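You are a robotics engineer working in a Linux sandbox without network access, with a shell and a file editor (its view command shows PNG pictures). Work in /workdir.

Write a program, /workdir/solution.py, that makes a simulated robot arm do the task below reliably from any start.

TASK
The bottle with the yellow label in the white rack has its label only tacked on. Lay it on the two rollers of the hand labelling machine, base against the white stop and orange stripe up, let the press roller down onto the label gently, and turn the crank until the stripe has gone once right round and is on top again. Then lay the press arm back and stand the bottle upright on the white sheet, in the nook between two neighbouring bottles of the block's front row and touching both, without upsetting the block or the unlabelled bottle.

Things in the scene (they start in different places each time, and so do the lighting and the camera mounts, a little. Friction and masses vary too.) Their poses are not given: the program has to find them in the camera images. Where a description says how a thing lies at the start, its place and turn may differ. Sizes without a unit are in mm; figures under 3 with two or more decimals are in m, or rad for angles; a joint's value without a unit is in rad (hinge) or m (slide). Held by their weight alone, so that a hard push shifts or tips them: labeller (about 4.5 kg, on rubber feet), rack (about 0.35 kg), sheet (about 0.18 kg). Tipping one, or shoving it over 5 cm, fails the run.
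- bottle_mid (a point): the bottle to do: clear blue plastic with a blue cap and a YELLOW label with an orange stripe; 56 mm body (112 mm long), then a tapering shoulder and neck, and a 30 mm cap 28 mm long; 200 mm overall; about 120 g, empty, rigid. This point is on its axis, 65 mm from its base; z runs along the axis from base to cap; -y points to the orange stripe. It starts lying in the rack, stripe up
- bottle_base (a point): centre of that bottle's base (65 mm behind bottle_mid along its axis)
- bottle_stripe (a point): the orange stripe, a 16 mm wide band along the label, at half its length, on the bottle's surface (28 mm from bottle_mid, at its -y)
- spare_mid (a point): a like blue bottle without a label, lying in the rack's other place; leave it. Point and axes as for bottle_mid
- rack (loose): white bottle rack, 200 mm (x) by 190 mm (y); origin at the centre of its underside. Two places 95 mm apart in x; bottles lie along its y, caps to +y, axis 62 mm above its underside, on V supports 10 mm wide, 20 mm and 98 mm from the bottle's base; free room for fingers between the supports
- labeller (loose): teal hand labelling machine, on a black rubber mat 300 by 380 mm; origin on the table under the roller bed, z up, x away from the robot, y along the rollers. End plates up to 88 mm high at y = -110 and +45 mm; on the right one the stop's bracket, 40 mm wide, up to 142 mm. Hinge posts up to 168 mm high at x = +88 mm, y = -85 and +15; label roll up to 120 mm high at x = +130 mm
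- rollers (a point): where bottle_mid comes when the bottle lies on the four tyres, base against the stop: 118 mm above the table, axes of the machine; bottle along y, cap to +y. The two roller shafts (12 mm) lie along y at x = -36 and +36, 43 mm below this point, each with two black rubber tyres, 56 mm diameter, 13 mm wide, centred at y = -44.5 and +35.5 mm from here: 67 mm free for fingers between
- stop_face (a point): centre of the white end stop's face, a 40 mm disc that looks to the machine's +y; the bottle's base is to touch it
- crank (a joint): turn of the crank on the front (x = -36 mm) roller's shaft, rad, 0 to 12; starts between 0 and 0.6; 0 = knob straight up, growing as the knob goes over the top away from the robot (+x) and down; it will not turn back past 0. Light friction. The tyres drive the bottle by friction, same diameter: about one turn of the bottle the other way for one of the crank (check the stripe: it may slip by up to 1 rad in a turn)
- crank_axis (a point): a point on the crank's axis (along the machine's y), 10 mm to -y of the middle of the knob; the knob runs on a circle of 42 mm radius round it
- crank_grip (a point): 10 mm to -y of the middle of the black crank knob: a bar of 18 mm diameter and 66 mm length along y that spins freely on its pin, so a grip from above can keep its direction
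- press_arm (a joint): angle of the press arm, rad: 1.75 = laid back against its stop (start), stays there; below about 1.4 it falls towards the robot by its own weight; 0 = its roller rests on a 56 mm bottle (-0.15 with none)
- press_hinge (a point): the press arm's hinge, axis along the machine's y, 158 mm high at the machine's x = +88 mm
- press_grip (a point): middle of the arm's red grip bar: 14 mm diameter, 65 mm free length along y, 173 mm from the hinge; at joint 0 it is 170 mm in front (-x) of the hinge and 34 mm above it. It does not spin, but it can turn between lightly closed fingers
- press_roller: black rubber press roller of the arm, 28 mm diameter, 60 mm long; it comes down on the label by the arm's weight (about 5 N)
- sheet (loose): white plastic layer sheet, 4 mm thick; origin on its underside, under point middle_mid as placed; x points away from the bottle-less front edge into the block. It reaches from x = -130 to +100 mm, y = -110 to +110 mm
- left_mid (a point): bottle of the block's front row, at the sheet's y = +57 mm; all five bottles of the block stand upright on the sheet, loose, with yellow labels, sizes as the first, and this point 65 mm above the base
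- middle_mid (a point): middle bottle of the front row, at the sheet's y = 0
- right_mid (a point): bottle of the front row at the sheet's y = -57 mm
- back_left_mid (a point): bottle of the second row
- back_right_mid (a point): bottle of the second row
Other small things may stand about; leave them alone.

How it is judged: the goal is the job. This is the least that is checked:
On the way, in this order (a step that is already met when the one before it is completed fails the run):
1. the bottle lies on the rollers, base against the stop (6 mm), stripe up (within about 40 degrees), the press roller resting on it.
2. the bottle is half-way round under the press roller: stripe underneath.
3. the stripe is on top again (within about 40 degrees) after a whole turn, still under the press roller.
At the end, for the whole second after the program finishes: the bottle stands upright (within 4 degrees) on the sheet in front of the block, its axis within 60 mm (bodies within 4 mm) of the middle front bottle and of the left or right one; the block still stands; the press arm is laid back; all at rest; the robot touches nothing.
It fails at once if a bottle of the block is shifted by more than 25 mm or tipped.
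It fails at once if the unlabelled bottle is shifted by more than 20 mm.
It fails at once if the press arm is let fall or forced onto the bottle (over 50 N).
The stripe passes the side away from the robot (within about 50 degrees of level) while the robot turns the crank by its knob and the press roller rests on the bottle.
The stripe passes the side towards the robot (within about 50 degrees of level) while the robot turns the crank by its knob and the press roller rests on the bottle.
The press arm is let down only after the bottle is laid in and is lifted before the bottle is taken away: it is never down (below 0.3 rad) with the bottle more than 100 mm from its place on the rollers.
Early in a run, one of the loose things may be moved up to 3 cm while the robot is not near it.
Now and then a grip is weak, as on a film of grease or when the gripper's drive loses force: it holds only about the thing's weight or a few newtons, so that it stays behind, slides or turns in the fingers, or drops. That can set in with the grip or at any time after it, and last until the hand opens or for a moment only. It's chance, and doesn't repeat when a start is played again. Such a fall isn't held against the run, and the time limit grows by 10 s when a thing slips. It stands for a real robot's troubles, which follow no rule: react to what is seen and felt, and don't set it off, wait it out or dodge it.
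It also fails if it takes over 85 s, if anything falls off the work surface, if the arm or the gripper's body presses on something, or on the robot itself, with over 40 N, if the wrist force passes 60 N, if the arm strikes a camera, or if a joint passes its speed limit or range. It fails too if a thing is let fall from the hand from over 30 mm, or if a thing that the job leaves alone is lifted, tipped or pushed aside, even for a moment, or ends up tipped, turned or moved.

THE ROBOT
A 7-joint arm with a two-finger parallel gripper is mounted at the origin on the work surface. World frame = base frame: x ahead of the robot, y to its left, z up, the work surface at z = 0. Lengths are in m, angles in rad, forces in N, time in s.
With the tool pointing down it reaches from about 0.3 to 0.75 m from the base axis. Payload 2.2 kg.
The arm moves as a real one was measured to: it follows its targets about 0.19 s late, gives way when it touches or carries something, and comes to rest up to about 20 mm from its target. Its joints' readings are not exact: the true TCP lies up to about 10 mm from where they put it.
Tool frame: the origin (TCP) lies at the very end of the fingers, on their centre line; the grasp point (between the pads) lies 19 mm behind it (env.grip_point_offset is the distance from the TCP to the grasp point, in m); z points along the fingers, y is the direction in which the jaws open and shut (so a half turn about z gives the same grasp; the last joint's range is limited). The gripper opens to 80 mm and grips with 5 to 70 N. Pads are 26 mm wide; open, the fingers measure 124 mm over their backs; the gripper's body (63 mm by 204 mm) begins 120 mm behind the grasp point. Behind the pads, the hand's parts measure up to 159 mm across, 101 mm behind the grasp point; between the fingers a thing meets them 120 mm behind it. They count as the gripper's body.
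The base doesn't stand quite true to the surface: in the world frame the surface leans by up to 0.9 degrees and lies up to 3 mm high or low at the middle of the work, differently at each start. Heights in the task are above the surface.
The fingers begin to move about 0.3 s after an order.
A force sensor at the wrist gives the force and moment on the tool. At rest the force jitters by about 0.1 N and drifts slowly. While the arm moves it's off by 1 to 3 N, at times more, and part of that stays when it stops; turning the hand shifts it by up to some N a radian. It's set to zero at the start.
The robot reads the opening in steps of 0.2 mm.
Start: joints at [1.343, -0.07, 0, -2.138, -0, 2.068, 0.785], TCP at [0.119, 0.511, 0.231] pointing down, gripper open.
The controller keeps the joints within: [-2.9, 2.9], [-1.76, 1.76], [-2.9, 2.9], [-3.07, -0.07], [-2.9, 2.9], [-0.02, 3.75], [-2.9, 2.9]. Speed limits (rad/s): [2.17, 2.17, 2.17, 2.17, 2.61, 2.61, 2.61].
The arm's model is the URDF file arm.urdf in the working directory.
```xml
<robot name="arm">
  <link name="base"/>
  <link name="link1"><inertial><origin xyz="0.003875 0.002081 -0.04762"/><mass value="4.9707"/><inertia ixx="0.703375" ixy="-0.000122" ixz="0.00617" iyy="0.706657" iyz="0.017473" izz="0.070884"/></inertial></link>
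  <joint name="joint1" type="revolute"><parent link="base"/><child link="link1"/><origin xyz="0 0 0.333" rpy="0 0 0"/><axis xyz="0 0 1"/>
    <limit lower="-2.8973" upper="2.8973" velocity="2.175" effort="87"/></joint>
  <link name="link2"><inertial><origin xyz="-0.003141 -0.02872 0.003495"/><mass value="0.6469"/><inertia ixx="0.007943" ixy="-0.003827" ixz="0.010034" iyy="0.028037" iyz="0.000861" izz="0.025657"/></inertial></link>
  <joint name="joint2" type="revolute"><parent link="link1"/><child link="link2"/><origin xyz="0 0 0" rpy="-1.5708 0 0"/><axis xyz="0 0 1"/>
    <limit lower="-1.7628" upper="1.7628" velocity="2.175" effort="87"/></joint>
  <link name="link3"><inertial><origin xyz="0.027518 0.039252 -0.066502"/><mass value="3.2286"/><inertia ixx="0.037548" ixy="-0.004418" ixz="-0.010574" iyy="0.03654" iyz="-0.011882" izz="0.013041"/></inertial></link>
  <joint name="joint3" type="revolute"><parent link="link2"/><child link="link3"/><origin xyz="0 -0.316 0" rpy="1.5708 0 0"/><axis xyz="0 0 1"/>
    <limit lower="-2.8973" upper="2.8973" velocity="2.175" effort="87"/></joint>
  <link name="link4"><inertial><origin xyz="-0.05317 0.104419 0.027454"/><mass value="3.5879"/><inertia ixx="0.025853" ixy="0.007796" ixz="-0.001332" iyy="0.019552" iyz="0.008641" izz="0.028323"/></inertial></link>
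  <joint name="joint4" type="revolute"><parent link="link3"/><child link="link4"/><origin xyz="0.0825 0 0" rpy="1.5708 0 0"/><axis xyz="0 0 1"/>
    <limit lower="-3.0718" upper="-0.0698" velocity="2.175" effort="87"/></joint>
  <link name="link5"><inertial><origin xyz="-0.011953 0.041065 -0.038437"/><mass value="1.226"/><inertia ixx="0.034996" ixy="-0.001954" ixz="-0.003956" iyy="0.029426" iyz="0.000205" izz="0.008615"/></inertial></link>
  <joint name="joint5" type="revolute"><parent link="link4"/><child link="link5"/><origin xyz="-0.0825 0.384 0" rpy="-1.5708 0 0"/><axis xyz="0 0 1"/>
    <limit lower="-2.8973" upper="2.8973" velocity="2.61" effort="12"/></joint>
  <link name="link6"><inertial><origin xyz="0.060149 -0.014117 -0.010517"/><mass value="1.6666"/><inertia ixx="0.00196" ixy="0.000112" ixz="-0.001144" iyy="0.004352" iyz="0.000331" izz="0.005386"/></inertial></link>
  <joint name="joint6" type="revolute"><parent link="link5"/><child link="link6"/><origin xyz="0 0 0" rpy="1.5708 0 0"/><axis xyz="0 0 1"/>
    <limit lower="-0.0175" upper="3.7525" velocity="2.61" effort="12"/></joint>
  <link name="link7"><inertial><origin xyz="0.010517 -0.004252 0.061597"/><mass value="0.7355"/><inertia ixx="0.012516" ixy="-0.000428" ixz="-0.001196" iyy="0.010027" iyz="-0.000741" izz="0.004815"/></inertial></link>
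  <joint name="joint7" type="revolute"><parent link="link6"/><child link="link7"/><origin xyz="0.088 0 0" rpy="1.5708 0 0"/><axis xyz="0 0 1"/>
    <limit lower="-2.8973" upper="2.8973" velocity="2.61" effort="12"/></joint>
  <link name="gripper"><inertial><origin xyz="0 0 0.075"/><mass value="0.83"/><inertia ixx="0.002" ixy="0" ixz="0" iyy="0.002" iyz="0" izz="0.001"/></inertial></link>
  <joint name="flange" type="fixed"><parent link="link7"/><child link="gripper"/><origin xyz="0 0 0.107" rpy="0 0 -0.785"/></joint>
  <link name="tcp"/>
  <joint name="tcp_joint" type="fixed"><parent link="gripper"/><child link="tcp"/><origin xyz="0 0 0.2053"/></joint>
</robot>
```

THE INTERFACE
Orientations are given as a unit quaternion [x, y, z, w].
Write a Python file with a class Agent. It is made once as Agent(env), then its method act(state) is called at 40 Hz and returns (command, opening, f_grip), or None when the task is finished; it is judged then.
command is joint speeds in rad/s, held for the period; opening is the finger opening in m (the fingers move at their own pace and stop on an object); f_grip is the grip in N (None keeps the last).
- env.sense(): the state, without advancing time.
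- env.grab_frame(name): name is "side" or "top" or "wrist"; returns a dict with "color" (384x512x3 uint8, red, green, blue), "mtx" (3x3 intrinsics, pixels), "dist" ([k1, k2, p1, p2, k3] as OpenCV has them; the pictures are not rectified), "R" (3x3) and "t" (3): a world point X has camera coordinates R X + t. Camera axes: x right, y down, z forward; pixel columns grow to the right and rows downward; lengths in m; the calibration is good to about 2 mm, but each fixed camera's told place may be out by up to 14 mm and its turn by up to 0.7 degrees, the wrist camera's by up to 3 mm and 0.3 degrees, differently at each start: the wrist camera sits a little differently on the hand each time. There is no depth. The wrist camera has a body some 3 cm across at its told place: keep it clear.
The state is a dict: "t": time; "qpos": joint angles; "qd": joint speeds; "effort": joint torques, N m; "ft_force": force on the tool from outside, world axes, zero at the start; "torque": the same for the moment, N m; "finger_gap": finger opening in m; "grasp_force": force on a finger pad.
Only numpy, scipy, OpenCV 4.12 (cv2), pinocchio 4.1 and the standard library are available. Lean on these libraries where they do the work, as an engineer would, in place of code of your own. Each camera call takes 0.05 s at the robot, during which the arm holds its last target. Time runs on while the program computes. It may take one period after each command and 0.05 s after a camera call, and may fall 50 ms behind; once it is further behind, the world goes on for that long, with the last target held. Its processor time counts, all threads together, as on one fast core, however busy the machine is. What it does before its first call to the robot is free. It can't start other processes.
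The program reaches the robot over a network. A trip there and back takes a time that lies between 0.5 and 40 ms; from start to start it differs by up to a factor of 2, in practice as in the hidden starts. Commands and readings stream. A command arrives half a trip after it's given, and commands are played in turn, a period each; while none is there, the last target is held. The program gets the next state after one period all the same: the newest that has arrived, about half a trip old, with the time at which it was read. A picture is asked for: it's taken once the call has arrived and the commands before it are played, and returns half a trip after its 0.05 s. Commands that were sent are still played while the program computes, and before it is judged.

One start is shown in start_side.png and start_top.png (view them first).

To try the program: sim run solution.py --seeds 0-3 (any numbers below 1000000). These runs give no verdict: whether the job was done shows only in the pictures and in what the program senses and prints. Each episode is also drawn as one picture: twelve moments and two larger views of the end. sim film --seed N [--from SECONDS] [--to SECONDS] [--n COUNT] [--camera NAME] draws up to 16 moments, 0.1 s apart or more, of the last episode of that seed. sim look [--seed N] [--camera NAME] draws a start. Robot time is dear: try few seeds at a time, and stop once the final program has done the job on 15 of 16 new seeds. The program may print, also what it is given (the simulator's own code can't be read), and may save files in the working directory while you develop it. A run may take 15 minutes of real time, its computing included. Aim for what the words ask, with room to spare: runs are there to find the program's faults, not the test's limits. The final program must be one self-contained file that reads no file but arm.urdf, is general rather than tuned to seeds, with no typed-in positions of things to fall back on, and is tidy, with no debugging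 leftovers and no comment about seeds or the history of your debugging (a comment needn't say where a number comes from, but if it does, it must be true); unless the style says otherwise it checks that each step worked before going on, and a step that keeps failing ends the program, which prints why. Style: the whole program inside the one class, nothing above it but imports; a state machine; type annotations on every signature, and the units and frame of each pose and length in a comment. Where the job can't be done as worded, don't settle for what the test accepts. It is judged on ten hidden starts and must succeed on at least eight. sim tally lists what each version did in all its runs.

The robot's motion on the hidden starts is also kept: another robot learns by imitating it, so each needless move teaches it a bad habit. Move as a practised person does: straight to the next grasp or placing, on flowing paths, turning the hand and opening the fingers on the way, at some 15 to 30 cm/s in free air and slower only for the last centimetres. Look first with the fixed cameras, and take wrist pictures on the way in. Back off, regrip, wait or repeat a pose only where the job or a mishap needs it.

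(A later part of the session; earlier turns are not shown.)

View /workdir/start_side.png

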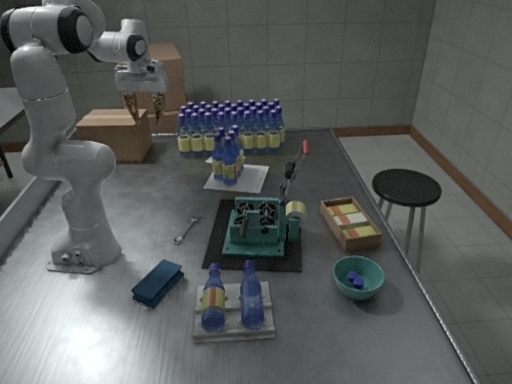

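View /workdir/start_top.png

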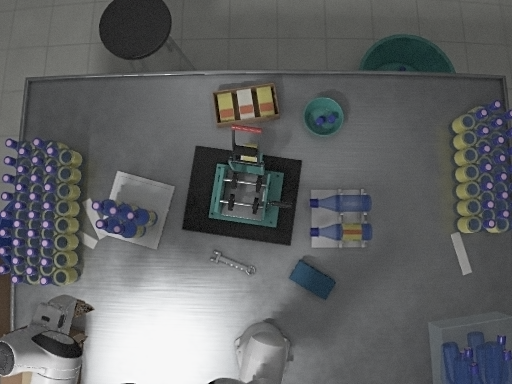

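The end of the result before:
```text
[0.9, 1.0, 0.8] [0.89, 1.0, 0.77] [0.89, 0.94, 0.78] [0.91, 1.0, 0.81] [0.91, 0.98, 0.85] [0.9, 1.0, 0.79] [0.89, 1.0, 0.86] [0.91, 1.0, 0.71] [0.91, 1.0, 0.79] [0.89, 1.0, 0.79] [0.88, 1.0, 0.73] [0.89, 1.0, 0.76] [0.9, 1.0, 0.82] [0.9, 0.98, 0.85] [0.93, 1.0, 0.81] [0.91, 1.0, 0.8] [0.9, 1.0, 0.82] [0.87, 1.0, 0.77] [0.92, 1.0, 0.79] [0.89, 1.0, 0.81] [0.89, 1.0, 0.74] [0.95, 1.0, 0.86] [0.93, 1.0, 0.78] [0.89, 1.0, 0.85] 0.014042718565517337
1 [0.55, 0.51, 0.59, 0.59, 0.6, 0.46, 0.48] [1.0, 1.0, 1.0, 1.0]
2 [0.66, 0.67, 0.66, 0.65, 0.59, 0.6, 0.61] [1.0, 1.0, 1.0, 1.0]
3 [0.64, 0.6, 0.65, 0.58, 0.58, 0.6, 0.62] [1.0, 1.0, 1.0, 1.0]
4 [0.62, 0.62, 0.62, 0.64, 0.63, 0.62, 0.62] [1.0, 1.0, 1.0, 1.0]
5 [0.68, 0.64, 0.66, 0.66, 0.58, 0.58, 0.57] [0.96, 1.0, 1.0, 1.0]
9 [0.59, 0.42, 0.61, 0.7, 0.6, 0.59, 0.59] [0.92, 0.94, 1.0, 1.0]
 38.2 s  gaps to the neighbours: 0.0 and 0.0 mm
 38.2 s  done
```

```bash
cd /workdir && cat > dev/fin.sh <<'P'
#!/bin/bash
cd /workdir; md5sum solution.py; sim run solution.py --seeds $1 | tee -a dev/final.log | python3 -c "
import re,sys
t=sys.stdin.read();t=re.sub(r'\n\s+(\d+\.\d) s  (\w+)(?=\n)',r' \2@\1',t);print(re.sub(r'  printed:\n\s+|\(forces smoothed.*?\)','',t))"
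P
chmod +x dev/fin.sh; dev/fin.sh 100-103
```

```text
2de01b8c488e351d735aebe807be6244  solution.py
seed 100: ran (45.09 s, 0.07 s of it while the program computed)
  peaks : {'wrist_N': 5.54, 'joint_speed': 0.68}
  printed: survey@0.0 pick@0.2 load@5.6
      6.2 s  load: it slipped from the fingers recover@6.2 pick@8.1 load@10.3
     14.7 s  gap to the stop: -1.3 mm
     14.7 s  stripe: -0.07 rad from the top lower_press@14.7 crank@20.9 raise_press@29.0
     34.8 s  stripe: -0.03 rad from the top fetch@34.8 stand@37.8 check@42.9
     43.7 s  gaps to the neighbours: 0.7 and 0.4 mm done@43.7
seed 101: ran (40.18 s, 0.07 s of it while the program computed)
  peaks : {'wrist_N': 6.94, 'joint_speed': 0.66}
  printed: survey@0.0 pick@0.2 load@5.6
     10.0 s  gap to the stop: -0.4 mm
     10.0 s  stripe: -0.03 rad from the top lower_press@10.0 crank@16.2 raise_press@24.2
     29.9 s  stripe: 0.00 rad from the top fetch@29.9 stand@32.9 check@38.0
     38.8 s  gaps to the neighbours: 0.4 and 0.5 mm done@38.8
seed 102: ran (40.36 s, 0.07 s of it while the program computed)
  peaks : {'wrist_N': 6.94, 'joint_speed': 0.66}
  printed: survey@0.0 pick@0.2 load@5.7
     10.3 s  gap to the stop: -0.2 mm
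     10.3 s  stripe: -0.10 rad from the top lower_press@10.3 crank@16.6 raise_press@24.4
     30.1 s  stripe: 0.14 rad from the top fetch@30.1 stand@33.1 check@38.2
     39.0 s  gaps to the neighbours: -0.0 and 0.0 mm done@39.0
seed 103: ran (39.78 s, 0.05 s of it while the program computed)
  peaks : {'wrist_N': 6.49, 'joint_speed': 0.66}
  printed: survey@0.0 pick@0.2 load@5.4
      9.8 s  gap to the stop: -0.2 mm
      9.8 s  stripe: -0.03 rad from the top lower_press@9.8 crank@16.0 raise_press@23.8
     29.5 s  stripe: 0.07 rad from the top fetch@29.5 stand@32.5 check@37.6
     38.4 s  gaps to the neighbours: 0.4 and 0.6 mm done@38.4
seed 100 drawn, picture: /workdir/pics/film_42_100.png
seed 101 drawn, picture: /workdir/pics/film_42_101.png
seed 102 drawn, picture: /workdir/pics/film_42_102.png
seed 103 drawn, picture: /workdir/pics/film_42_103.png
4 run
```

```bash
cd /workdir && cat > dev/ends.py <<'P'
import sys,glob,cv2,numpy as np,os
ims=[]
for s in sys.argv[1:]:
    im=cv2.imread(max(glob.glob(f'/workdir/pics/film_*_{s}.png'),key=os.path.getmtime));e=np.hstack([cv2.resize(im[:675],(800,450)),im[675:]]);cv2.putText(e,s,(810,445),0,1,(0,255,255),2);ims.append(e)
cv2.imwrite('/workdir/pics/ends.png',np.vstack(ims))
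P
python3 dev/ends.py 100 101 102 103
```

View /workdir/pics/ends.png

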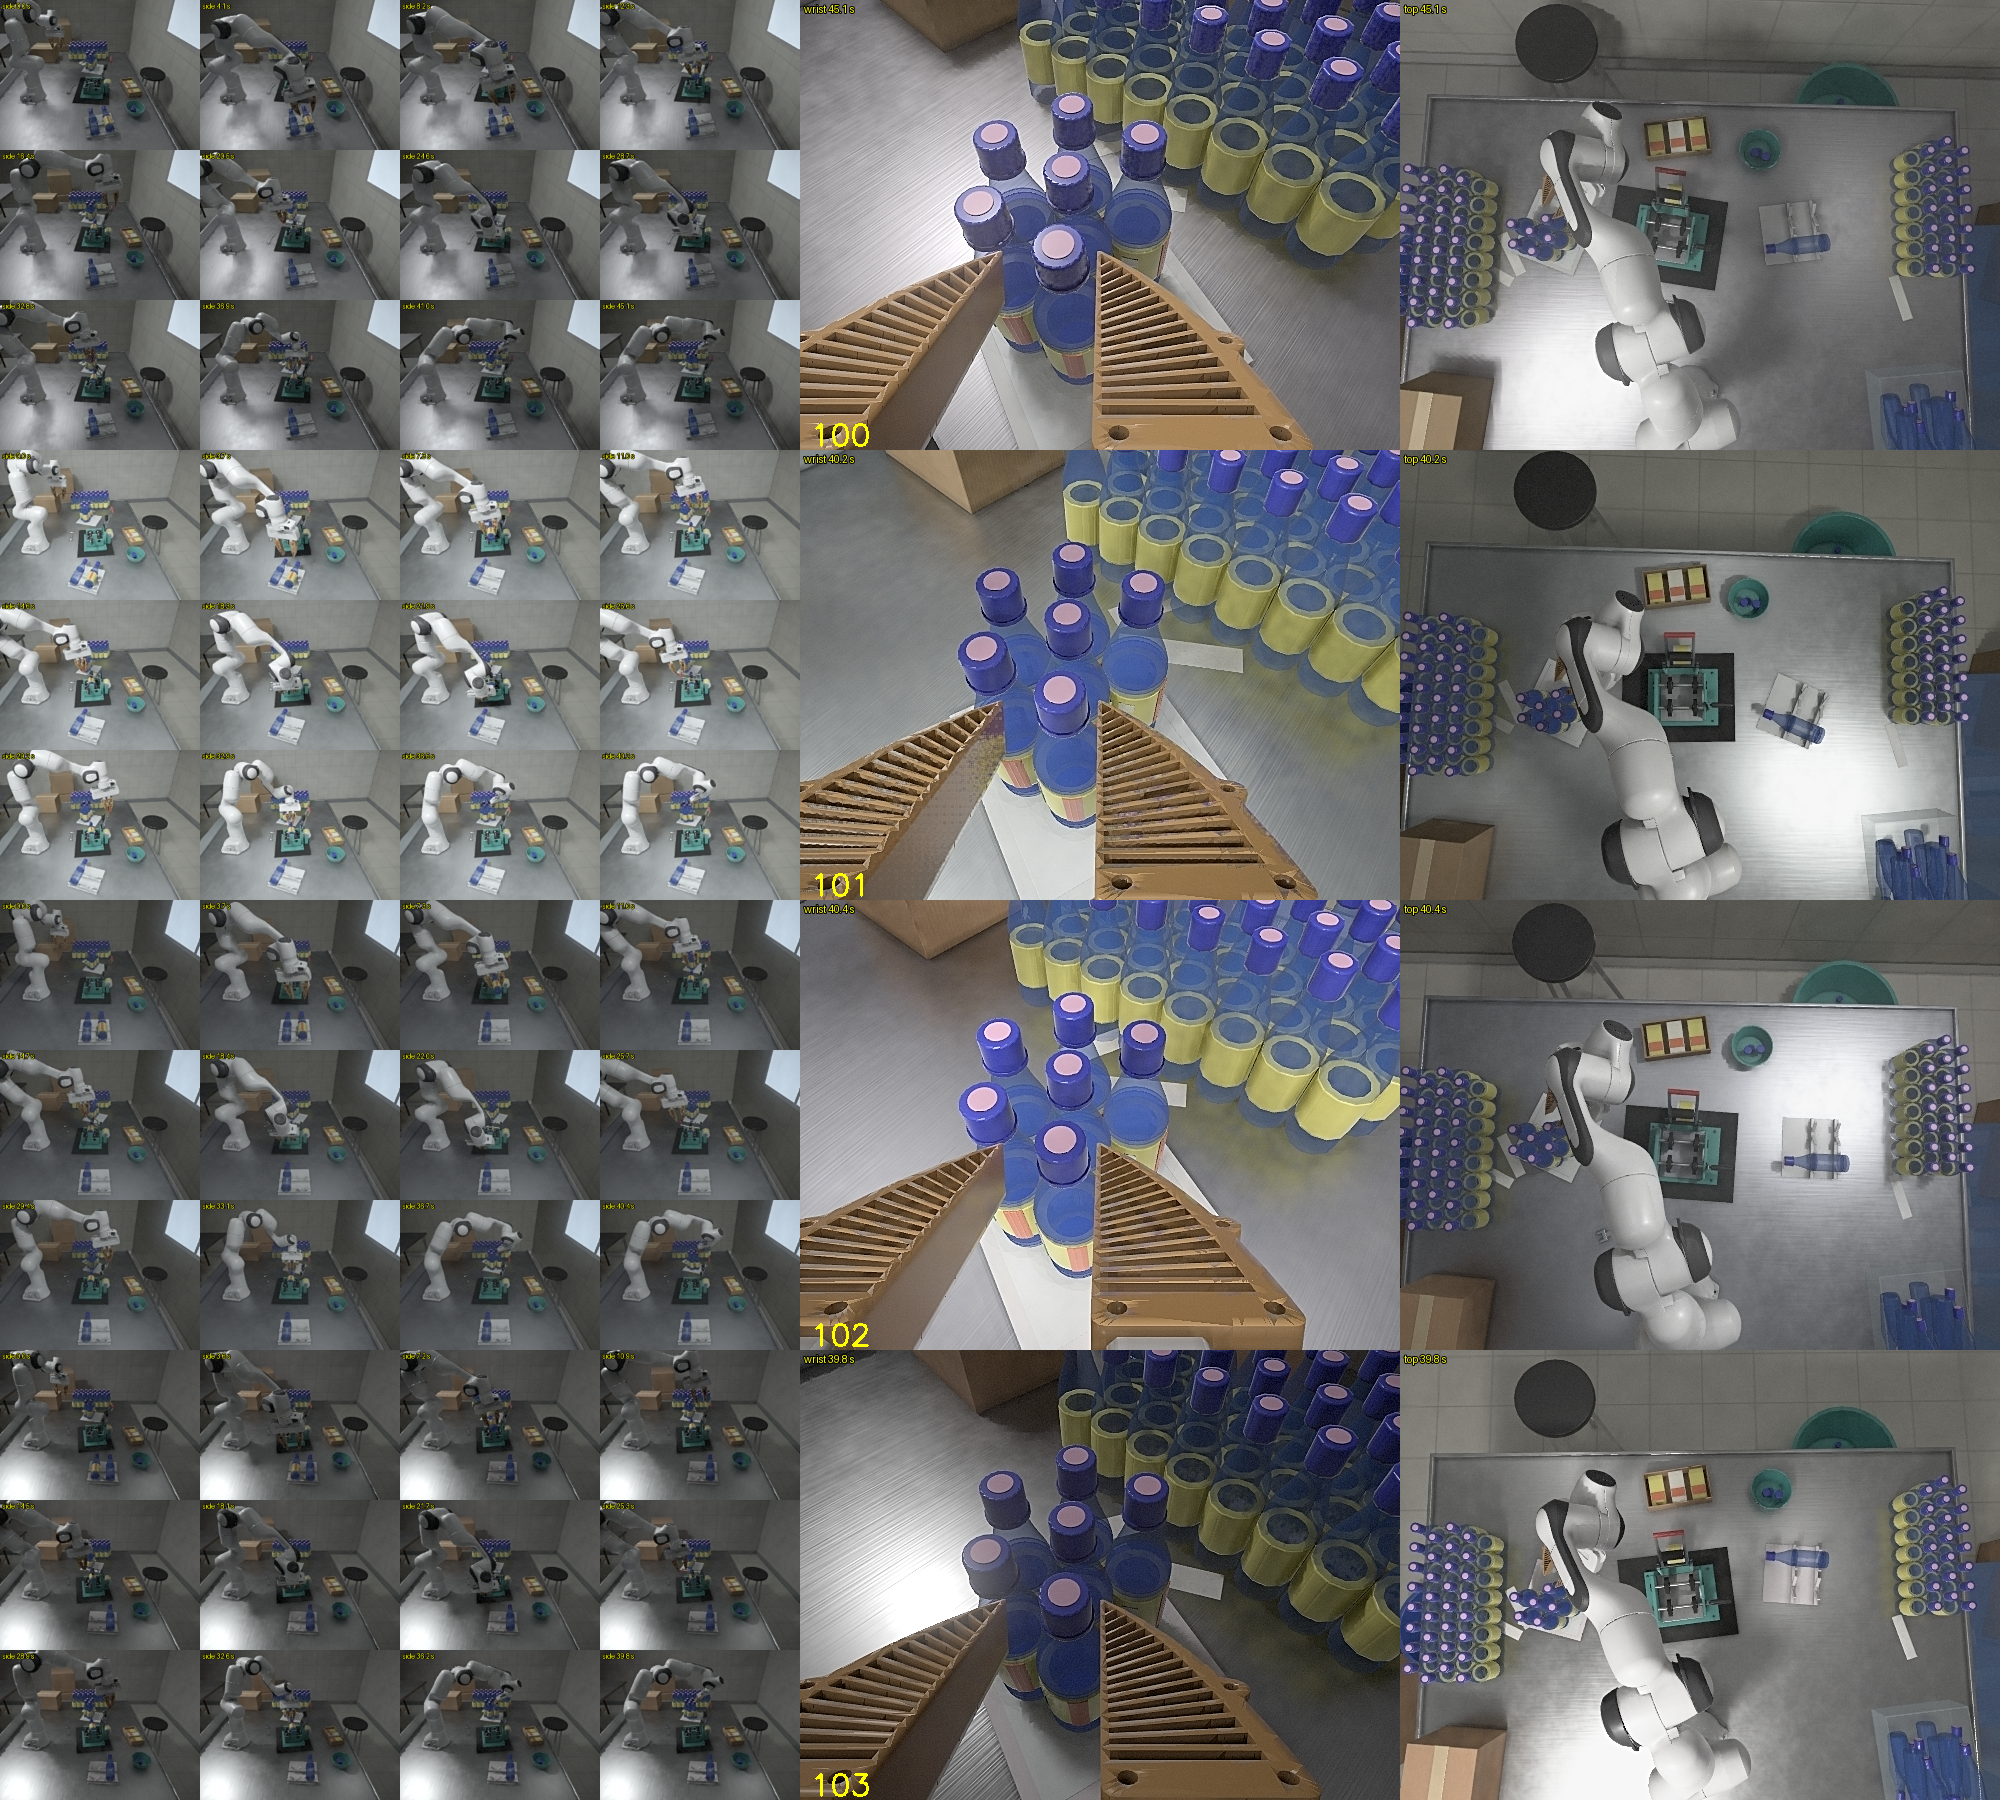

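```bash
cd /workdir && sed -n 622,1010p solution.py
```

```bash
cd /workdir && sed -n 1010,1215p solution.py; python3 - <<'P'
import ast
t=ast.parse(open('solution.py').read())
print([type(n).__name__ for n in t.body])
src=open('solution.py').read()
for n in ast.walk(t):
    if isinstance(n,ast.FunctionDef):
        a=n.args
        miss=[x.arg for x in a.args+a.kwonlyargs+[y for y in (a.vararg,a.kwarg) if y] if x.annotation is None and x.arg!='self']
        if miss or n.returns is None: print('unannotated',n.name,miss)
        if src.count(n.name)<2: print('unused',n.name)
import re
for c in set(re.findall(r'\b[A-Z][A-Z_]{2,}\b',src)):
    if src.count(c)<2: print('once',c)
P
```

```text
        self.held, self.rest, self.origin = True, self.poses["bottle"], self.goal
        self.assume("bottle", centred, [0.003, 0.001, 0.003, 0.015, 0.025, 0.015])
        self.grip_pivot = self.pivot()

    def leave_bottle(self, opening: float, support: str, spread: Sequence[float]) -> Motion:
        """Lets go (opening in m) of the bottle, which settles on its support within `spread` (m, rad)."""
        yield from self.release(opening)
        pose = self.in_world("bottle")
        self.held = False
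        self.assume("bottle", pose, spread, support)

    def confirm(self, name: str) -> None:
        """Goes on only if the wrist camera has seen the thing on this approach."""
        if not self.seen[name]:
            self.look([name])
        if not self.seen[name]:
            raise self.Mishap(f"the wrist camera does not find the {name}")

    # ------------------------------------------------------------------ poses

    @staticmethod
    def shift(x: float = 0.0, y: float = 0.0, z: float = 0.0) -> pin.SE3:
        """A translation (m) in the frame of the pose that it multiplies."""
        return pin.SE3(np.eye(3), np.array([x, y, z], float))

    @staticmethod
    def turn(axis: str, angle: float) -> pin.SE3:
        """A rotation (rad), likewise."""
        return pin.SE3(pin.utils.rotate(axis, float(angle)), np.zeros(3))

    @staticmethod
    def wrap(angle: float) -> float:
        """The angle (rad) within half a turn of 0."""
        return (angle + np.pi) % (2 * np.pi) - np.pi

    @staticmethod
    def nudged(pose: pin.SE3, step: np.ndarray) -> pin.SE3:
        """The pose shifted (m) and turned about its own origin (rad), along its parent's axes."""
        return pin.SE3(pin.exp3(step[3:]) @ pose.rotation, pose.translation + step[:3])

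    @staticmethod
    def step_between(start: pin.SE3, end: pin.SE3) -> np.ndarray:
        """The inverse of `nudged`."""
        return np.r_[end.translation - start.translation, pin.log3(end.rotation @ start.rotation.T)]

    @staticmethod
    def lever(arm: np.ndarray) -> np.ndarray:
        """Maps a small rigid motion at one point to that at a point which lies `arm` (m) from it."""
        matrix = np.eye(6)
        matrix[:3, 3:] = -pin.skew(arm)
        return matrix

    def raised(self, pose: pin.SE3, height: float) -> pin.SE3:
        """The pose (world) this much (m) higher."""
        return self.shift(z=height) * pose

    def slant(self, point: Sequence[float], roll: float, lean: float = 0.0) -> pin.SE3:
        """The hand gripping, from above, a bar that runs along y through the point (m), with its
        camera on the +y side and its wrist rolled towards -x and leant towards +y (rad)."""
        down = pin.SE3(np.array([[0.0, 1, 0], [1, 0, 0], [0, 0, -1]]), np.zeros(3))
        return self.shift(*point) * self.turn("y", -roll) * self.turn("x", -lean) * down

    def twist(self, hand: pin.SE3) -> float:
        """How far (rad) a hand pose (world) turns the last joint from the middle of its range."""
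        bearing = np.arctan2(hand.translation[1], hand.translation[0])
        return self.wrap(np.arctan2(hand.rotation[1, 1], hand.rotation[0, 1]) + np.pi / 4 - bearing)

    def arc(self, start: pin.SE3, end: pin.SE3, height: float, drop: float) -> list[pin.SE3]:
        """A route (world) that rises towards `height` (m), swings round the robot's base, and comes
        in along the fingers from `drop` (m) behind its end. A short way needs less of each."""
        twist = self.twist(start) - self.twist(end)    # rad
        span = min(1.0, max(np.linalg.norm((end.translation - start.translation)[:2]) / 0.2, abs(twist)))
        first = self.raised(start, span * max(0.0, height - start.translation[2]))
        last = end * self.shift(z=-drop * span)
        middle = (first.translation + last.translation) / 2
        radii = [np.linalg.norm(point[:2]) for point in (first.translation, last.translation, middle)]    # m
        middle[:2] *= max(1.0, min(0.5, radii[0], radii[1]) / radii[2])
        return [first, pin.SE3(self.turn("z", twist / 2).rotation @ end.rotation, middle), last, end]

    def bezier(self, poses: list[pin.SE3], share: float) -> pin.SE3:
        """The pose (world) at this share of the curve over the control poses (world)."""
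        while len(poses) > 1:
            poses = [self.nudged(a, share * self.step_between(a, b)) for a, b in itertools.pairwise(poses)]
        return poses[0]

    def clearance(self, hand: pin.SE3) -> float:
        """From the hand at this pose (world), and what it holds, to the nearest tall thing: m."""
        balls = np.array(self.HAND_BALLS)
        if self.held:
            balls = np.vstack([balls, [[*self.poses["bottle"].act(np.array([0, y, 0])), radius]
                                       for y, radius in self.BOTTLE_BALLS]])
        frames = {**self.poses, "press": self.press_pose(self.press_angle)}    # m, world
        gaps = []
        for name, low, high in self.OBSTACLES:
            local = frames[name].inverse() * hand
            centres = balls[:, :3] @ local.rotation.T + local.translation
            gaps.append(np.linalg.norm(centres - np.clip(centres, low, high), axis=1) - balls[:, 3])
        return np.min(gaps)

    def level(self, bottle: pin.SE3) -> pin.SE3:
        """A lying bottle's pose (world), rolled about its axis until z is uppermost."""
        return bottle * self.turn("y", np.arctan2(bottle.rotation[2, 0], bottle.rotation[2, 2]))

    def gripped(self) -> pin.SE3:
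        """The held bottle's pose (hand frame), rolled about its axis until x runs across the jaws."""
        bottle = self.poses["bottle"]
        return bottle * self.turn("y", np.arctan2(-bottle.rotation[1, 2], bottle.rotation[1, 0]))

    def pivot(self) -> float:
        """The held bottle's angle (rad) about the jaws' axis: 0 across the fingers, growing cap down."""
        axis = self.poses["bottle"].rotation[:, 1]
        return np.arctan2(axis[2], axis[0])

    def near_origin(self) -> bool:
        """Whether the hand is still over the place where it took the bottle."""
        offset = self.hand().translation - self.origin.translation    # m, world
        return bool(np.linalg.norm(offset[:2]) < 0.04 and offset[2] < 0.13)

    def from_stop(self) -> float | None:
        """How far (m) the bottle's base is from the stop, if it lies on the rollers."""
        local = self.poses["machine"].inverse() * self.poses["bottle"]
        x, y, z = local.translation - self.ROLLERS    # m, machine frame
        return y if np.hypot(x, z) < 0.006 and abs(y) < 0.035 and local.rotation[1, 1] > np.cos(0.06) else None

    def in_world(self, name: str) -> pin.SE3:
        """A thing's pose: m, world, even while it is held."""
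        return self.hand() * self.poses[name] if name == "bottle" and self.held else self.poses[name]

    def on_table(self, pose: pin.SE3) -> pin.SE3:
        """The pose (world) set flat on the surface that the machine stands on."""
        local = self.poses["machine"].inverse() * pose
        yaw = np.arctan2(local.rotation[1, 0], local.rotation[0, 0])
        return self.poses["machine"] * self.shift(*local.translation[:2]) * self.turn("z", yaw)

    def side(self) -> float:
        """+1 or -1: the side of the block, along its y, that is nearer the robot."""
        return 1.0 if self.poses["block"].actInv(np.zeros(3))[1] > 0 else -1.0

    def neighbours(self) -> list[int]:
        """The two bottles of the front row that form the nook."""
        return [0, 1] if self.side() > 0 else [1, 2]

    def nook(self) -> np.ndarray:
        """Where a bottle touches both neighbours: m, block frame."""
        left, right = self.caps[self.neighbours()]
        across = (left - right) / 2
        half = np.linalg.norm(across)
        return right + across + np.array([-across[1], across[0]]) / half * np.sqrt(4 * self.RADIUS ** 2 - half ** 2)

    def upright(self, place: np.ndarray, height: float = 0.0, tilt: float = 0.0) -> pin.SE3:
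        """The bottle (world) with its base at the place (m, block frame), `height` (m) above the sheet
        and tilted into the block (rad). It is turned for a hand that comes from the front, a little
        from the robot's side: any more, and a finger would meet a neighbour's cap."""
        base = self.poses["block"] * self.shift(*place, self.SHEET_TOP + height) * self.turn("y", tilt)
        heading = self.turn("z", -np.pi / 2 - 0.5 * self.side())
        return base * heading * self.turn("x", np.pi / 2) * self.shift(y=-self.BASE_Y)

    def at_bar(self, angle: float) -> pin.SE3:
        """The hand (world) on the bar; deep, for the bar rolls outwards as it turns between the pads."""
        point = self.HINGE + self.turn("y", angle).rotation @ self.BAR_FROM_HINGE    # m, machine frame
        return self.poses["machine"] * self.slant(point, self.ROLL) * self.shift(z=0.005)

    def at_knob(self, angle: float) -> pin.SE3:
        """The hand (world) on the knob."""
        point = self.CRANK_AXIS + self.turn("y", angle).rotation @ [0, 0, self.CRANK_RADIUS]    # m, machine frame
        return self.poses["machine"] * self.slant(point, 0.0, self.CRANK_LEAN)

    def hand(self) -> pin.SE3:
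        """The hand now: m, world."""
        return self.forward(self.state["qpos"] + self.joint_error) * self.flange_to_hand

    def forward(self, joints: np.ndarray) -> pin.SE3:
        """The flange: m, world."""
        pin.forwardKinematics(self.model, self.data, joints)
        return pin.updateFramePlacement(self.model, self.data, self.flange).copy()

    def jacobian(self, joints: np.ndarray) -> np.ndarray:
        """Of the flange, world axes."""
        return pin.computeFrameJacobian(self.model, self.data, joints, self.flange, pin.LOCAL_WORLD_ALIGNED)

    # ------------------------------------------------------------------ motion

    def start(self) -> None:
        """Takes over the arm where it rests."""
        told = self.env.grab_frame("wrist")
        self.hand_to_camera = self.hand().inverse() * pin.SE3(told["R"], told["t"]).inverse()
        self.target = self.state["qpos"].copy()
        self.halt()

    def halt(self) -> None:
        """Drops what is left of the motion: the hand is to stay where it is."""
        self.goal, joints = self.hand(), self.state["qpos"].copy()
        self.solutions.extend([joints] * self.solutions.maxlen)
        self.references.extend([(self.state["t"], joints)] * self.references.maxlen)

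    def within_reach(self, hand: pin.SE3) -> pin.SE3:
        """The hand (world), changed if the elbow would have to straighten: swung about the vertical
        through the grasp point, which an upright bottle allows, and failing that drawn in."""
        for _ in range(5):
            behind = -self.WRIST_LENGTH * hand.rotation[:, 2]    # m, world: grasp point to wrist
            wrist = hand.translation + behind - self.SHOULDER    # m, world: shoulder to wrist
            along = wrist @ hand.rotation[:, 2]
            excess = np.hypot(along, np.sqrt(wrist @ wrist - along ** 2) - self.WRIST_OFFSET) - self.REACH    # m
            if excess <= 0.0:
                return hand
            slope = np.cross(behind, wrist)[2] / np.linalg.norm(wrist)    # m/rad
            hand = self.nudged(hand, np.r_[np.zeros(5), -excess * slope / (slope ** 2 + 0.02)])
        return self.shift(*-1.2 * excess * wrist[:2] / np.linalg.norm(wrist[:2])) * hand

    def solve(self, hand: pin.SE3, reading: np.ndarray) -> np.ndarray:
        """Joint readings (rad), from nearby ones, that put the hand at the pose (world)."""
        joints, goal = reading + self.joint_error, hand * self.flange_to_hand.inverse()
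        low, high = self.model.lowerPositionLimit + 0.1, self.model.upperPositionLimit - 0.1
        high[3] = -0.6                                   # rad: the elbow stays bent
        posture = np.diag([0, 0, 1.0, 0, 0.15, 0, 0])    # cost of twisting upper arm and forearm
        for _ in range(2):
            jacobian = self.jacobian(joints)
            system = np.block([[posture + 0.2 * np.eye(7), jacobian.T], [jacobian, -2e-5 * np.eye(6)]])
            step = np.linalg.solve(system, np.r_[-posture @ joints, self.step_between(self.forward(joints), goal)])[:7]
            joints = np.clip(joints + step / max(1.0, np.abs(step).max() / 0.2), low, high)
        return joints - self.joint_error

    def servo(self) -> np.ndarray:
        """Joint speeds (rad/s) that lead the soft arm along the smoothed goal. The controller's
        target is set off by the torques that damping, inertia, friction and weight call for."""
        self.solutions.append(self.solve(self.within_reach(self.goal), self.solutions[-1]))
        reference = self.SMOOTHING @ np.array(self.solutions)
        last, before = self.references[-1][1], self.references[-2][1]
        speed = (reference - last) / self.PERIOD
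        acceleration = (reference - 2 * last + before) / self.PERIOD ** 2
        self.references.append((self.state["t"], reference))

        times, past = map(np.array, zip(*self.references))
        due = np.array([np.interp(self.state["t"] - self.DELAY, times, joint) for joint in past.T])
        jacobian = self.jacobian(reference)
        error = due - self.state["qpos"]
        self.lag = np.linalg.norm(jacobian[:3] @ error)
        if self.yielding:
            error = np.zeros(7)
        stiffness = self.JOINT_STIFFNESS + jacobian.T @ self.FLANGE_STIFFNESS @ jacobian
        damping = self.JOINT_DAMPING + jacobian.T @ self.FLANGE_DAMPING @ jacobian
        paused = np.diff(times).max() > 2 * self.PERIOD    # for a picture, while the arm coasted on
        gain = 2.5 / (1 + (np.abs(speed).max() / (0.1 if paused else 0.6)) ** 2)
        self.trim = np.clip(self.trim + gain * self.PERIOD * stiffness @ error, -2 * self.FRICTION, 2 * self.FRICTION)
        self.push += 0.5 * (0.85 * self.FRICTION * np.tanh((speed + 2.0 * error) / 0.015) - self.push)
        self.weight += 0.1 * (self.EXTRA_WEIGHT + self.held * self.BOTTLE_WEIGHT - self.weight)
        torque = (damping @ speed + pin.crba(self.model, self.data, reference) @ acceleration
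                  + self.push + self.trim + jacobian[2] * self.weight)

        target = np.clip(reference + np.linalg.solve(stiffness, torque),
                         self.model.lowerPositionLimit + 0.02, self.model.upperPositionLimit - 0.02)
        limit = 0.8 * self.model.velocityLimit
        command = np.clip((target - self.target) / self.PERIOD, -limit, limit)
        self.target = self.target + command * self.PERIOD
        return command

    def tick(self) -> Motion:
        """Lets one period pass, and notices a lost grip or a collision."""
        yield
        if self.least_gap is not None:
            self.loosened |= self.state["grasp_force"] < 0.6 * self.grip
            if self.state["finger_gap"] < self.least_gap:
                raise self.Mishap("it slipped from the fingers")
        jolt = np.linalg.norm(self.force() - self.forces[0])    # N
        if self.state["t"] > self.guard_from and (self.lag > 0.035 or jolt > 20.0):
            self.halt()
            raise self.Mishap("the hand ran into something")

    def force(self) -> np.ndarray:
        """The wrist force of the last tenth of a second: N, world, with the sensor's offset."""
        return np.mean(list(self.forces)[-4:], axis=0)

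    def wait(self, seconds: float) -> Motion:
        for _ in range(round(seconds / self.PERIOD)):
            yield from self.tick()

    def follow(self, path: Callable[[float], pin.SE3], speed: float, look: Sequence[str] = (),
               at: Sequence[float] = ()) -> Motion:
        """Leads the hand along path(0..1) (world) at the speed (m/s), looking for the named things
        with the wrist camera at the given shares of the way, and at the held bottle if the grip gives."""
        due, share, looked = list(at), 0.0, -np.inf
        while True:
            if due and share >= due[0]:
                due = [later for later in due if later > share]
                if self.state["t"] > looked + 0.2:
                    self.look(look)
                    looked = self.state["t"]
            if self.held and self.loosened and self.state["t"] > looked + 0.2:
                self.look(["bottle"])
                looked = self.state["t"]
            if share >= 1.0:
                return
            step = self.step_between(path(share), path(share + 0.001))
            seconds = max(np.linalg.norm(step[:3]) / speed, np.linalg.norm(step[3:]) / self.TURN_RATE, 2e-4)
            share = min(1.0, share + 0.001 * self.PERIOD / seconds)
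            self.goal = path(share)
            yield from self.tick()

    def move(self, route: Callable[[], list[pin.SE3]], speed: float, carry: bool = False, **options: Any) -> Motion:
        """Follows the Bezier curve from the present goal over the route's poses (world). The route
        is read afresh each period, so it follows the pictures. With `carry` it is the held bottle's."""
        def path(share: float) -> pin.SE3:
            """The hand, world frame."""
            grip = self.gripped() if carry else pin.SE3.Identity()
            return self.bezier([start * grip, *route()], share) * grip.inverse()

        start = self.goal
        yield from self.follow(path, speed, **options)

    def travel(self, end: Callable[[], pin.SE3], height: float, drop: float, **options: Any) -> Motion:
        """Takes the hand to `end` (world) along an `arc`; or, if a tall thing is in that way, over the top."""
        start = self.goal
        direct = [start, *self.arc(start, end(), height, drop)]
        if min(self.clearance(self.bezier(direct, share)) for share in np.linspace(0.1, 0.9, 17)) < 0.004:
            first, last = (self.raised(pose, self.OVER_ALL - pose.translation[2]) for pose in (start, end()))
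            yield from self.move(lambda: [first], self.FAST)
            yield from self.move(lambda: self.arc(first, last, 0.0, 0.0), self.FAST)
            start = last
        yield from self.move(lambda: self.arc(start, end(), height, drop), self.FAST, **options)

    def back_out(self, distance: float) -> Motion:
        """Withdraws the hand along its fingers (m)."""
        end = self.goal * self.shift(z=-distance)
        yield from self.move(lambda: [end], self.BRISK)

    def touch_down(self, path: Callable[[float], pin.SE3], force: float) -> Generator[None, None, bool]:
        """Creeps along the path (world) until the upward force has grown by `force` (N); says if it did."""
        free = np.mean(self.forces, axis=0)[2]
        for _ in itertools.chain(self.follow(path, self.CREEP), self.wait(0.4)):
            if self.force()[2] > free + force:
                self.halt()
                return True
            yield
        return False

    def close(self, width: float, force: float, meanwhile: Callable[[], None] | None = None) -> Motion:
        """Grips a thing of this width (m). The order is timed to take effect as the hand arrives."""
        yield from self.wait(0.25)
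        self.opening, self.grip = 0.0, force
        yield from self.wait(0.3)
        if meanwhile is not None:
            meanwhile()
        gaps: deque[float] = deque(maxlen=3)
        for _ in range(round(1.3 / self.PERIOD)):
            yield from self.tick()
            gaps.append(self.state["finger_gap"])
            if gaps[-1] < width + 0.002 and len(gaps) == 3 and gaps[0] - gaps[-1] < 0.0005:
                break
        least = width - 0.004 - 1e-4 * force    # m: the pads give
        if not least < gaps[-1] < width + 0.003:
            self.opening = min(0.08, width + 0.03)
            yield from self.wait(0.5)
            raise self.Mishap(f"the fingers closed to {gaps[-1] * 1000:.0f} mm on a thing of {width * 1000:.0f}")
        self.least_gap = least

    def release(self, opening: float, after: float = 0.3) -> Motion:
        """Lets go (opening in m). The order is timed (s) to take effect as the hand comes to rest."""
        yield from self.wait(after)
        self.least_gap, self.opening = None, min(opening, 0.08)
        free = self.state["finger_gap"] + 0.006
        for _ in range(round(1.0 / self.PERIOD)):
            yield from self.tick()
            if self.state["finger_gap"] > free:
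                self.yielding = False
                return
        raise self.Mishap("the fingers do not open")

    # ------------------------------------------------------------------ where things are

    def assume(self, name: str, pose: pin.SE3, spread: Sequence[float], support: str | None = None) -> None:
        """Restarts a thing's estimate at the pose, with these standard deviations (m, rad).
        A thing that rests on a support shares the support's error."""
        rows, mapping = self.ROWS[name], np.eye(len(self.covariance))
        mapping[rows] = 0.0
        if support is not None:
            mapping[rows, self.ROWS[support]] = self.lever(pose.translation - self.poses[support].translation)
        self.covariance = mapping @ self.covariance @ mapping.T
        self.covariance[rows, rows] += np.diag(np.square(spread))
        self.poses[name], self.seen[name] = pose, 0

    def doubt(self, name: str) -> None:
        """Allows for the thing having been moved."""
        rows = self.ROWS[name]
        self.covariance[rows, rows] += np.diag(np.square(self.MOVED))

    def look(self, names: Sequence[str]) -> None:
        """Takes a wrist picture and updates the named things, even if they have moved."""
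        self.view, self.loosened = self.picture("wrist"), False
        for name in names:
```

```text
        for name in names:
            if self.sight(name, 0.4 if name == "bottle" and self.held else 0.45) or self.sight_moved(name):
                self.seen[name] += 1
        if self.held and self.grip_pivot is not None and abs(self.pivot() - self.grip_pivot) > 0.11:
            if self.near_origin() or self.state["finger_gap"] < 0.04:
                raise self.Mishap("the bottle has turned in the fingers")

    def wrist_view(self, view: View, in_hand: bool = False) -> View:
        """A wrist picture with its camera's calibrated pose, in the world or the hand frame."""
        if in_hand:
            return view._replace(camera=self.hand_to_camera * self.mount_error)
        reading = self.state["qpos"]
        correction = self.forward(reading + self.joint_error) * self.forward(reading).inverse()
        return view._replace(camera=correction * view.camera * self.mount_error)

    def sight(self, name: str, least: float) -> bool:
        """Kalman update, from the last wrist picture, of a thing's pose and with it of the joint and
        mount errors. Says whether the share `least` of its outline was found near the estimate."""
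        in_hand = name == "bottle" and self.held
        view, pose, parts = self.wrist_view(self.view, in_hand), self.poses[name], self.shapes[name]
        if name != "bottle":
            view = self.covered(view, self.shapes["bottle"], self.in_world("bottle"))
        if name != "block" and not in_hand:
            view = self.covered(view, self.shapes["press"], self.press_pose(self.press_angle))
        if self.visible(view, self.project(view, pose, self.outline(parts, pose, view, 4.0)[0])).sum() < 40:
            return False

        # How each error shows in the pose at which the thing appears.
        covariance, rows = self.covariance, self.ROWS[name]
        effect = np.zeros((6, len(covariance)))
        effect[:, rows] = np.eye(6)
        effect[:, self.ROWS["mount"]] = (-self.lever(pose.translation - view.camera.translation)
                                         @ block_diag(view.camera.rotation, view.camera.rotation))
        if not in_hand:
            joints = self.state["qpos"] + self.joint_error
            effect[:, self.ROWS["joints"]] = (-self.lever(pose.translation - self.forward(joints).translation)
                                              @ self.jacobian(joints))
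        prior = effect @ covariance @ effect.T + np.diag(np.repeat([0.0004, 0.0015], 3) ** 2)

        guess, spread = pose, np.sqrt(prior[0, 0] + prior[1, 1])
        if spread > 0.006 and not in_hand:
            guess, least = self.search(parts, [pose], view, min(0.07, 2.2 * spread)), 0.6
            if name == "bottle" and not self.label_shows(view, guess):
                return False
        step, posterior, share, count = self.fit(parts, pose, guess, prior, view)
        if share < least or count < (22 if in_hand else 30) or step @ np.linalg.solve(prior, step) > 40:
            return False

        gain = covariance @ effect.T @ np.linalg.inv(prior)
        correction = gain @ step
        self.covariance = covariance - gain @ (prior - posterior) @ gain.T
        if in_hand:    # the pads let it creep
            self.covariance[rows, rows] += np.diag(np.square([0.001, 0.0003, 0.001, 0.002, 0.008, 0.002]))
        self.joint_error = self.joint_error + correction[self.ROWS["joints"]]
        self.mount_error = self.mount_error * pin.exp6(correction[self.ROWS["mount"]])
        self.poses = {thing: self.nudged(old, correction[self.ROWS[thing]]) for thing, old in self.poses.items()}
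        return True

    def sight_moved(self, name: str) -> bool:
        """Looks further afield: for the held bottle, at every angle to which it can have swung."""
        pose, covariance = self.poses[name], self.covariance.copy()
        if name == "bottle" and self.held:
            guesses = [self.turn("y", angle) * pose for angle in np.radians(np.arange(-100, 101, 4))]
            guess = self.search(self.shapes[name], guesses, self.wrist_view(self.view, True), 0.02)
            self.assume(name, guess, [0.008, 0.002, 0.008, 0.015, 0.06, 0.015])
        else:
            self.doubt(name)
        if self.sight(name, 0.5):
            return True
        self.poses[name], self.covariance = pose, covariance
        return False

    def label_shows(self, view: View, pose: pin.SE3) -> bool:
        """Whether the bottle at this pose (world) has a label, unlike the spare one."""
        pixels = self.project(view, pose, np.array(list(itertools.product((-0.02, 0, 0.02), repeat=3))))
        pixels = pixels[self.visible(view, pixels)]
        return len(pixels) > 2 and np.percentile(self.colour(self.sample(view, pixels), "yellow"), 70) > 8

    def press_pose(self, angle: float) -> pin.SE3:
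        """The press arm's frame (world): at the hinge, with the machine's axes when the angle is 0."""
        return self.poses["machine"] * self.shift(*self.HINGE) * self.turn("y", angle)

    def press_is_at(self, angle: float, unless_hidden: bool = False) -> bool:
        """Whether the last wrist picture shows the red bar where this angle (rad) puts it."""
        view = self.wrist_view(self.view)
        points = self.BAR_FROM_HINGE + np.outer(np.linspace(-0.036, 0.036, 25), [0, 1, 0])    # m, press arm frame
        pixels = self.project(view, self.press_pose(angle), points)
        pixels = pixels[self.visible(view, pixels)]
        if len(pixels) < 4:
            return unless_hidden
        return bool(np.median(self.redness(self.sample(view, pixels))) > 0.13)

    def find_knob(self) -> float:
        """The crank's angle (rad) within its doubt, from the knob and its arm against the teal."""
        view, rated = self.wrist_view(self.view), []
        for angle in self.crank_angle + np.arange(-self.crank_doubt, 0.4, 0.05):
            pose = self.poses["machine"] * self.shift(*self.CRANK_AXIS) * self.turn("y", angle)
            points, normals, mixes = self.outline(self.shapes["crank"], pose, view, 3.0)
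            pixels = self.project(view, pose, points)
            drop = self.sample(view, pixels - 2.5 * normals) - self.sample(view, pixels + 2.5 * normals)
            contrast = np.clip(np.sum(drop * mixes, axis=1), -15, 25) * self.visible(view, pixels)
            if angle >= 0:
                rated.append((contrast.sum(), angle))
        return max(rated)[1]

    def stripe_angle(self, view: View) -> float | None:
        """The lying bottle's stripe, rad from the top towards the bottle's x, if enough of it shows."""
        pose = self.level(self.poses["bottle"])
        view = self.covered(view, self.shapes["press"], self.press_pose(self.press_angle), 0)
        angles, ys = np.meshgrid(np.radians(np.arange(-120, 121, 4)), np.linspace(-0.028, 0.028, 20))
        normals = np.stack([np.sin(angles), np.zeros_like(angles), np.cos(angles)], axis=-1).reshape(-1, 3)
        points = self.RADIUS * normals + np.outer(ys, [0, 1, 0])    # m, bottle frame
        to_eye = pose.actInv(view.camera.translation) - points
        facing = np.sum(normals * to_eye, axis=1) > 0.12 * np.linalg.norm(to_eye, axis=1)
        pixels = self.project(view, pose, points)
        colours = self.sample(view, pixels)
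        label = facing & self.visible(view, pixels) & (colours[:, :2].max(axis=1) > 1.2 * colours[:, 2] + 4)
        votes = np.where(self.redness(colours) > 0.055, 1.0, -1.0) * label
        votes = votes.reshape(ys.shape).sum(axis=0) / np.maximum(label.reshape(ys.shape).sum(axis=0), 3)
        scores = np.convolve(votes, np.ones(8), "same")    # the stripe is 8 steps wide
        if scores.max() < 2.5:
            return None
        return float(angles[0, scores > scores.max() - 0.5].mean() - np.radians(2))

    def find_cap(self, view: View, place: np.ndarray, radius: float) -> np.ndarray | None:
        """Where (m, block frame) a bottle stands on the sheet within `radius` (m) of the place."""
        top, block = self.shapes["bottle"][-1:], self.poses["block"]
        if not self.visible(view, self.project(view, block, np.array([[*place, self.CAP_TOP]])))[0]:
            return None
        guess = self.search(top, [self.upright(place)], view, radius)
        prior = np.diag(np.square([0.005, 0.005, 1e-4, 1e-4, 1e-4, 1e-4]))
        step, _, share, count = self.fit(top, guess, guess, prior, view, (4, 3, 2))
        return block.actInv(self.nudged(guess, step).translation)[:2] if share > 0.7 and count >= 10 else None

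    def find_standing(self, view: View, near: pin.SE3) -> np.ndarray | None:
        """Where (m, block frame) a further bottle stands by the block, searching round a pose (world)."""
        centre = self.poses["block"].actInv(near.translation)[:2]
        for offset in itertools.product((0.0, -0.04, 0.04), repeat=2):
            place = self.find_cap(view, centre + offset, 0.022)
            if place is not None and 0.04 < np.linalg.norm(self.caps - place, axis=1).min() < 0.15:
                return place
        return None

    def find_fallen(self, view: View, heights: Sequence[float], tilt: float = 0.0) -> pin.SE3 | None:
        """As `find_bottle`, but blind to the block, and also trying the place where it last lay."""
        for cap in self.caps:
            view = self.covered(view, self.shapes["bottle"], self.upright(cap))
        return self.find_bottle(view, heights, tilt, [self.rest, self.rest * self.shift(y=0.025)])

    def find_machine(self, view: View) -> pin.SE3 | None:
        """The machine (world): the teal patch that best fits its outline, facing the robot."""
        guesses = [self.shift(x, y) * self.turn("z", np.arctan2(y, x) + yaw)
                   for x, y, _ in self.unproject(view, self.patches(self.colour(view.image, "teal") > 18, 300), 0.02)
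                   for yaw in np.radians(np.arange(-30, 31, 5))]
        return self.best_fit(self.shapes["machine"], guesses, view, 0.06)

    def find_block(self, view: View) -> pin.SE3 | None:
        """The block (world): pink cap tops in its pattern, apart from any crowd of caps."""
        light = self.colour(view.image, "light")
        spots = cv2.GaussianBlur(light, (0, 0), 1.5) - cv2.GaussianBlur(light, (0, 0), 3.5) > 10
        blue = cv2.GaussianBlur(self.colour(view.image, "blue"), (0, 0), 3.0) > 18
        caps = self.unproject(view, self.patches(spots & blue, 6), self.CAP_TOP)[:, :2]
        groups = connected_components(np.linalg.norm(caps[:, None] - caps, axis=2) < 0.07)[1]
        caps = caps[np.bincount(groups)[groups] <= 8]
        bearings = [np.arctan2(y, x) for x, y in self.BLOCK[[0, 2, 3, 4]]]    # rad, from the middle bottle
        guesses = [self.shift(*middle) * self.turn("z", np.arctan2(*(other - middle)[::-1]) - bearing)
                   for middle, other in itertools.permutations(caps, 2) for bearing in bearings
                   if abs(np.linalg.norm(other - middle) - 0.057) < 0.008]
        return self.best_fit(self.shapes["block"], guesses, view, 0.006)

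    def find_bottle(self, view: View, heights: Sequence[float], tilt: float = 0.0,
                    likely: Sequence[pin.SE3] = ()) -> pin.SE3 | None:
        """The labelled bottle (world), lying with its axis at about one of these heights (m) and
        level to about `tilt` (rad): a yellow patch with a long run of blue and a short one opposite."""
        size = self.RADIUS * view.mtx[0, 0] / view.camera.translation[2]    # px, its radius on the table
        labels = self.patches((self.colour(view.image, "yellow") > 22) & (view.hidden == 0), 1.5 * size ** 2)
        yaws = np.radians(np.arange(0, 360, 3))
        runs = np.r_[-0.055, -0.045, np.linspace(0.045, 0.125, 8)]          # m, along the axis
        rays = np.c_[-np.sin(yaws), np.cos(yaws), 0 * yaws][:, None] * runs[:, None]    # m, world
        guesses = list(likely)
        for height in heights:
            for centre in self.unproject(view, labels, height):
                pixels = self.project(view, self.shift(*centre), rays.reshape(-1, 3))
                blue = np.clip(self.colour(self.sample(view, pixels), "blue"), 0, 30)
                blue = np.where(self.visible(view, pixels), blue, 12).reshape(len(yaws), -1).mean(axis=1)
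                blue = np.convolve(np.r_[blue[-2:], blue, blue[:2]], np.ones(5) / 5, "valid")
                if blue.max() > 17:
                    yaw = yaws[blue.argmax()]
                    guesses += [self.shift(*centre) * self.turn("z", yaw + turn) for turn in (-0.07, 0, 0.07)]
        return self.best_fit(self.shapes["bottle"], guesses, view, 0.025, tilt)

    def best_fit(self, parts: list[Part], guesses: list[pin.SE3], view: View, radius: float,
                 tilt: float = 0.0) -> pin.SE3 | None:
        """A thing's pose (world), from guesses that may be `radius` (m) out. It keeps the guess's
        height and stays level, unless it may be tilted by about `tilt` (rad)."""
        guesses = [guess for guess in guesses
                   if guess.translation[0] > 0.1 and 0.25 < np.linalg.norm(guess.translation[:2]) < 0.8]
        if not guesses:
            return None
        pose = self.search(parts, guesses, view, radius)
        prior = np.diag(np.square([0.01, 0.01, 0.007 + 0.05 * tilt, 0.005 + tilt, 0.005 + tilt, 0.1]))
        step, _, share, _ = self.fit(parts, pose, pose, prior, view, (9, 6, 4, 3) if tilt > 0.1 else (4, 3, 2))
        return self.nudged(pose, step if tilt else step * [1, 1, 0, 0, 0, 1]) if share > 0.5 else None

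    # ------------------------------------------------------------------ pictures

['Import', 'ImportFrom', 'ImportFrom', 'Import', 'Import', 'Import', 'ImportFrom', 'ImportFrom', 'ClassDef']
unused __init__
once CC_STAT_AREA
once BORDER_REPLICATE
once INTER_LINEAR
once LOCAL_WORLD_ALIGNED
once INTER_AREA
```

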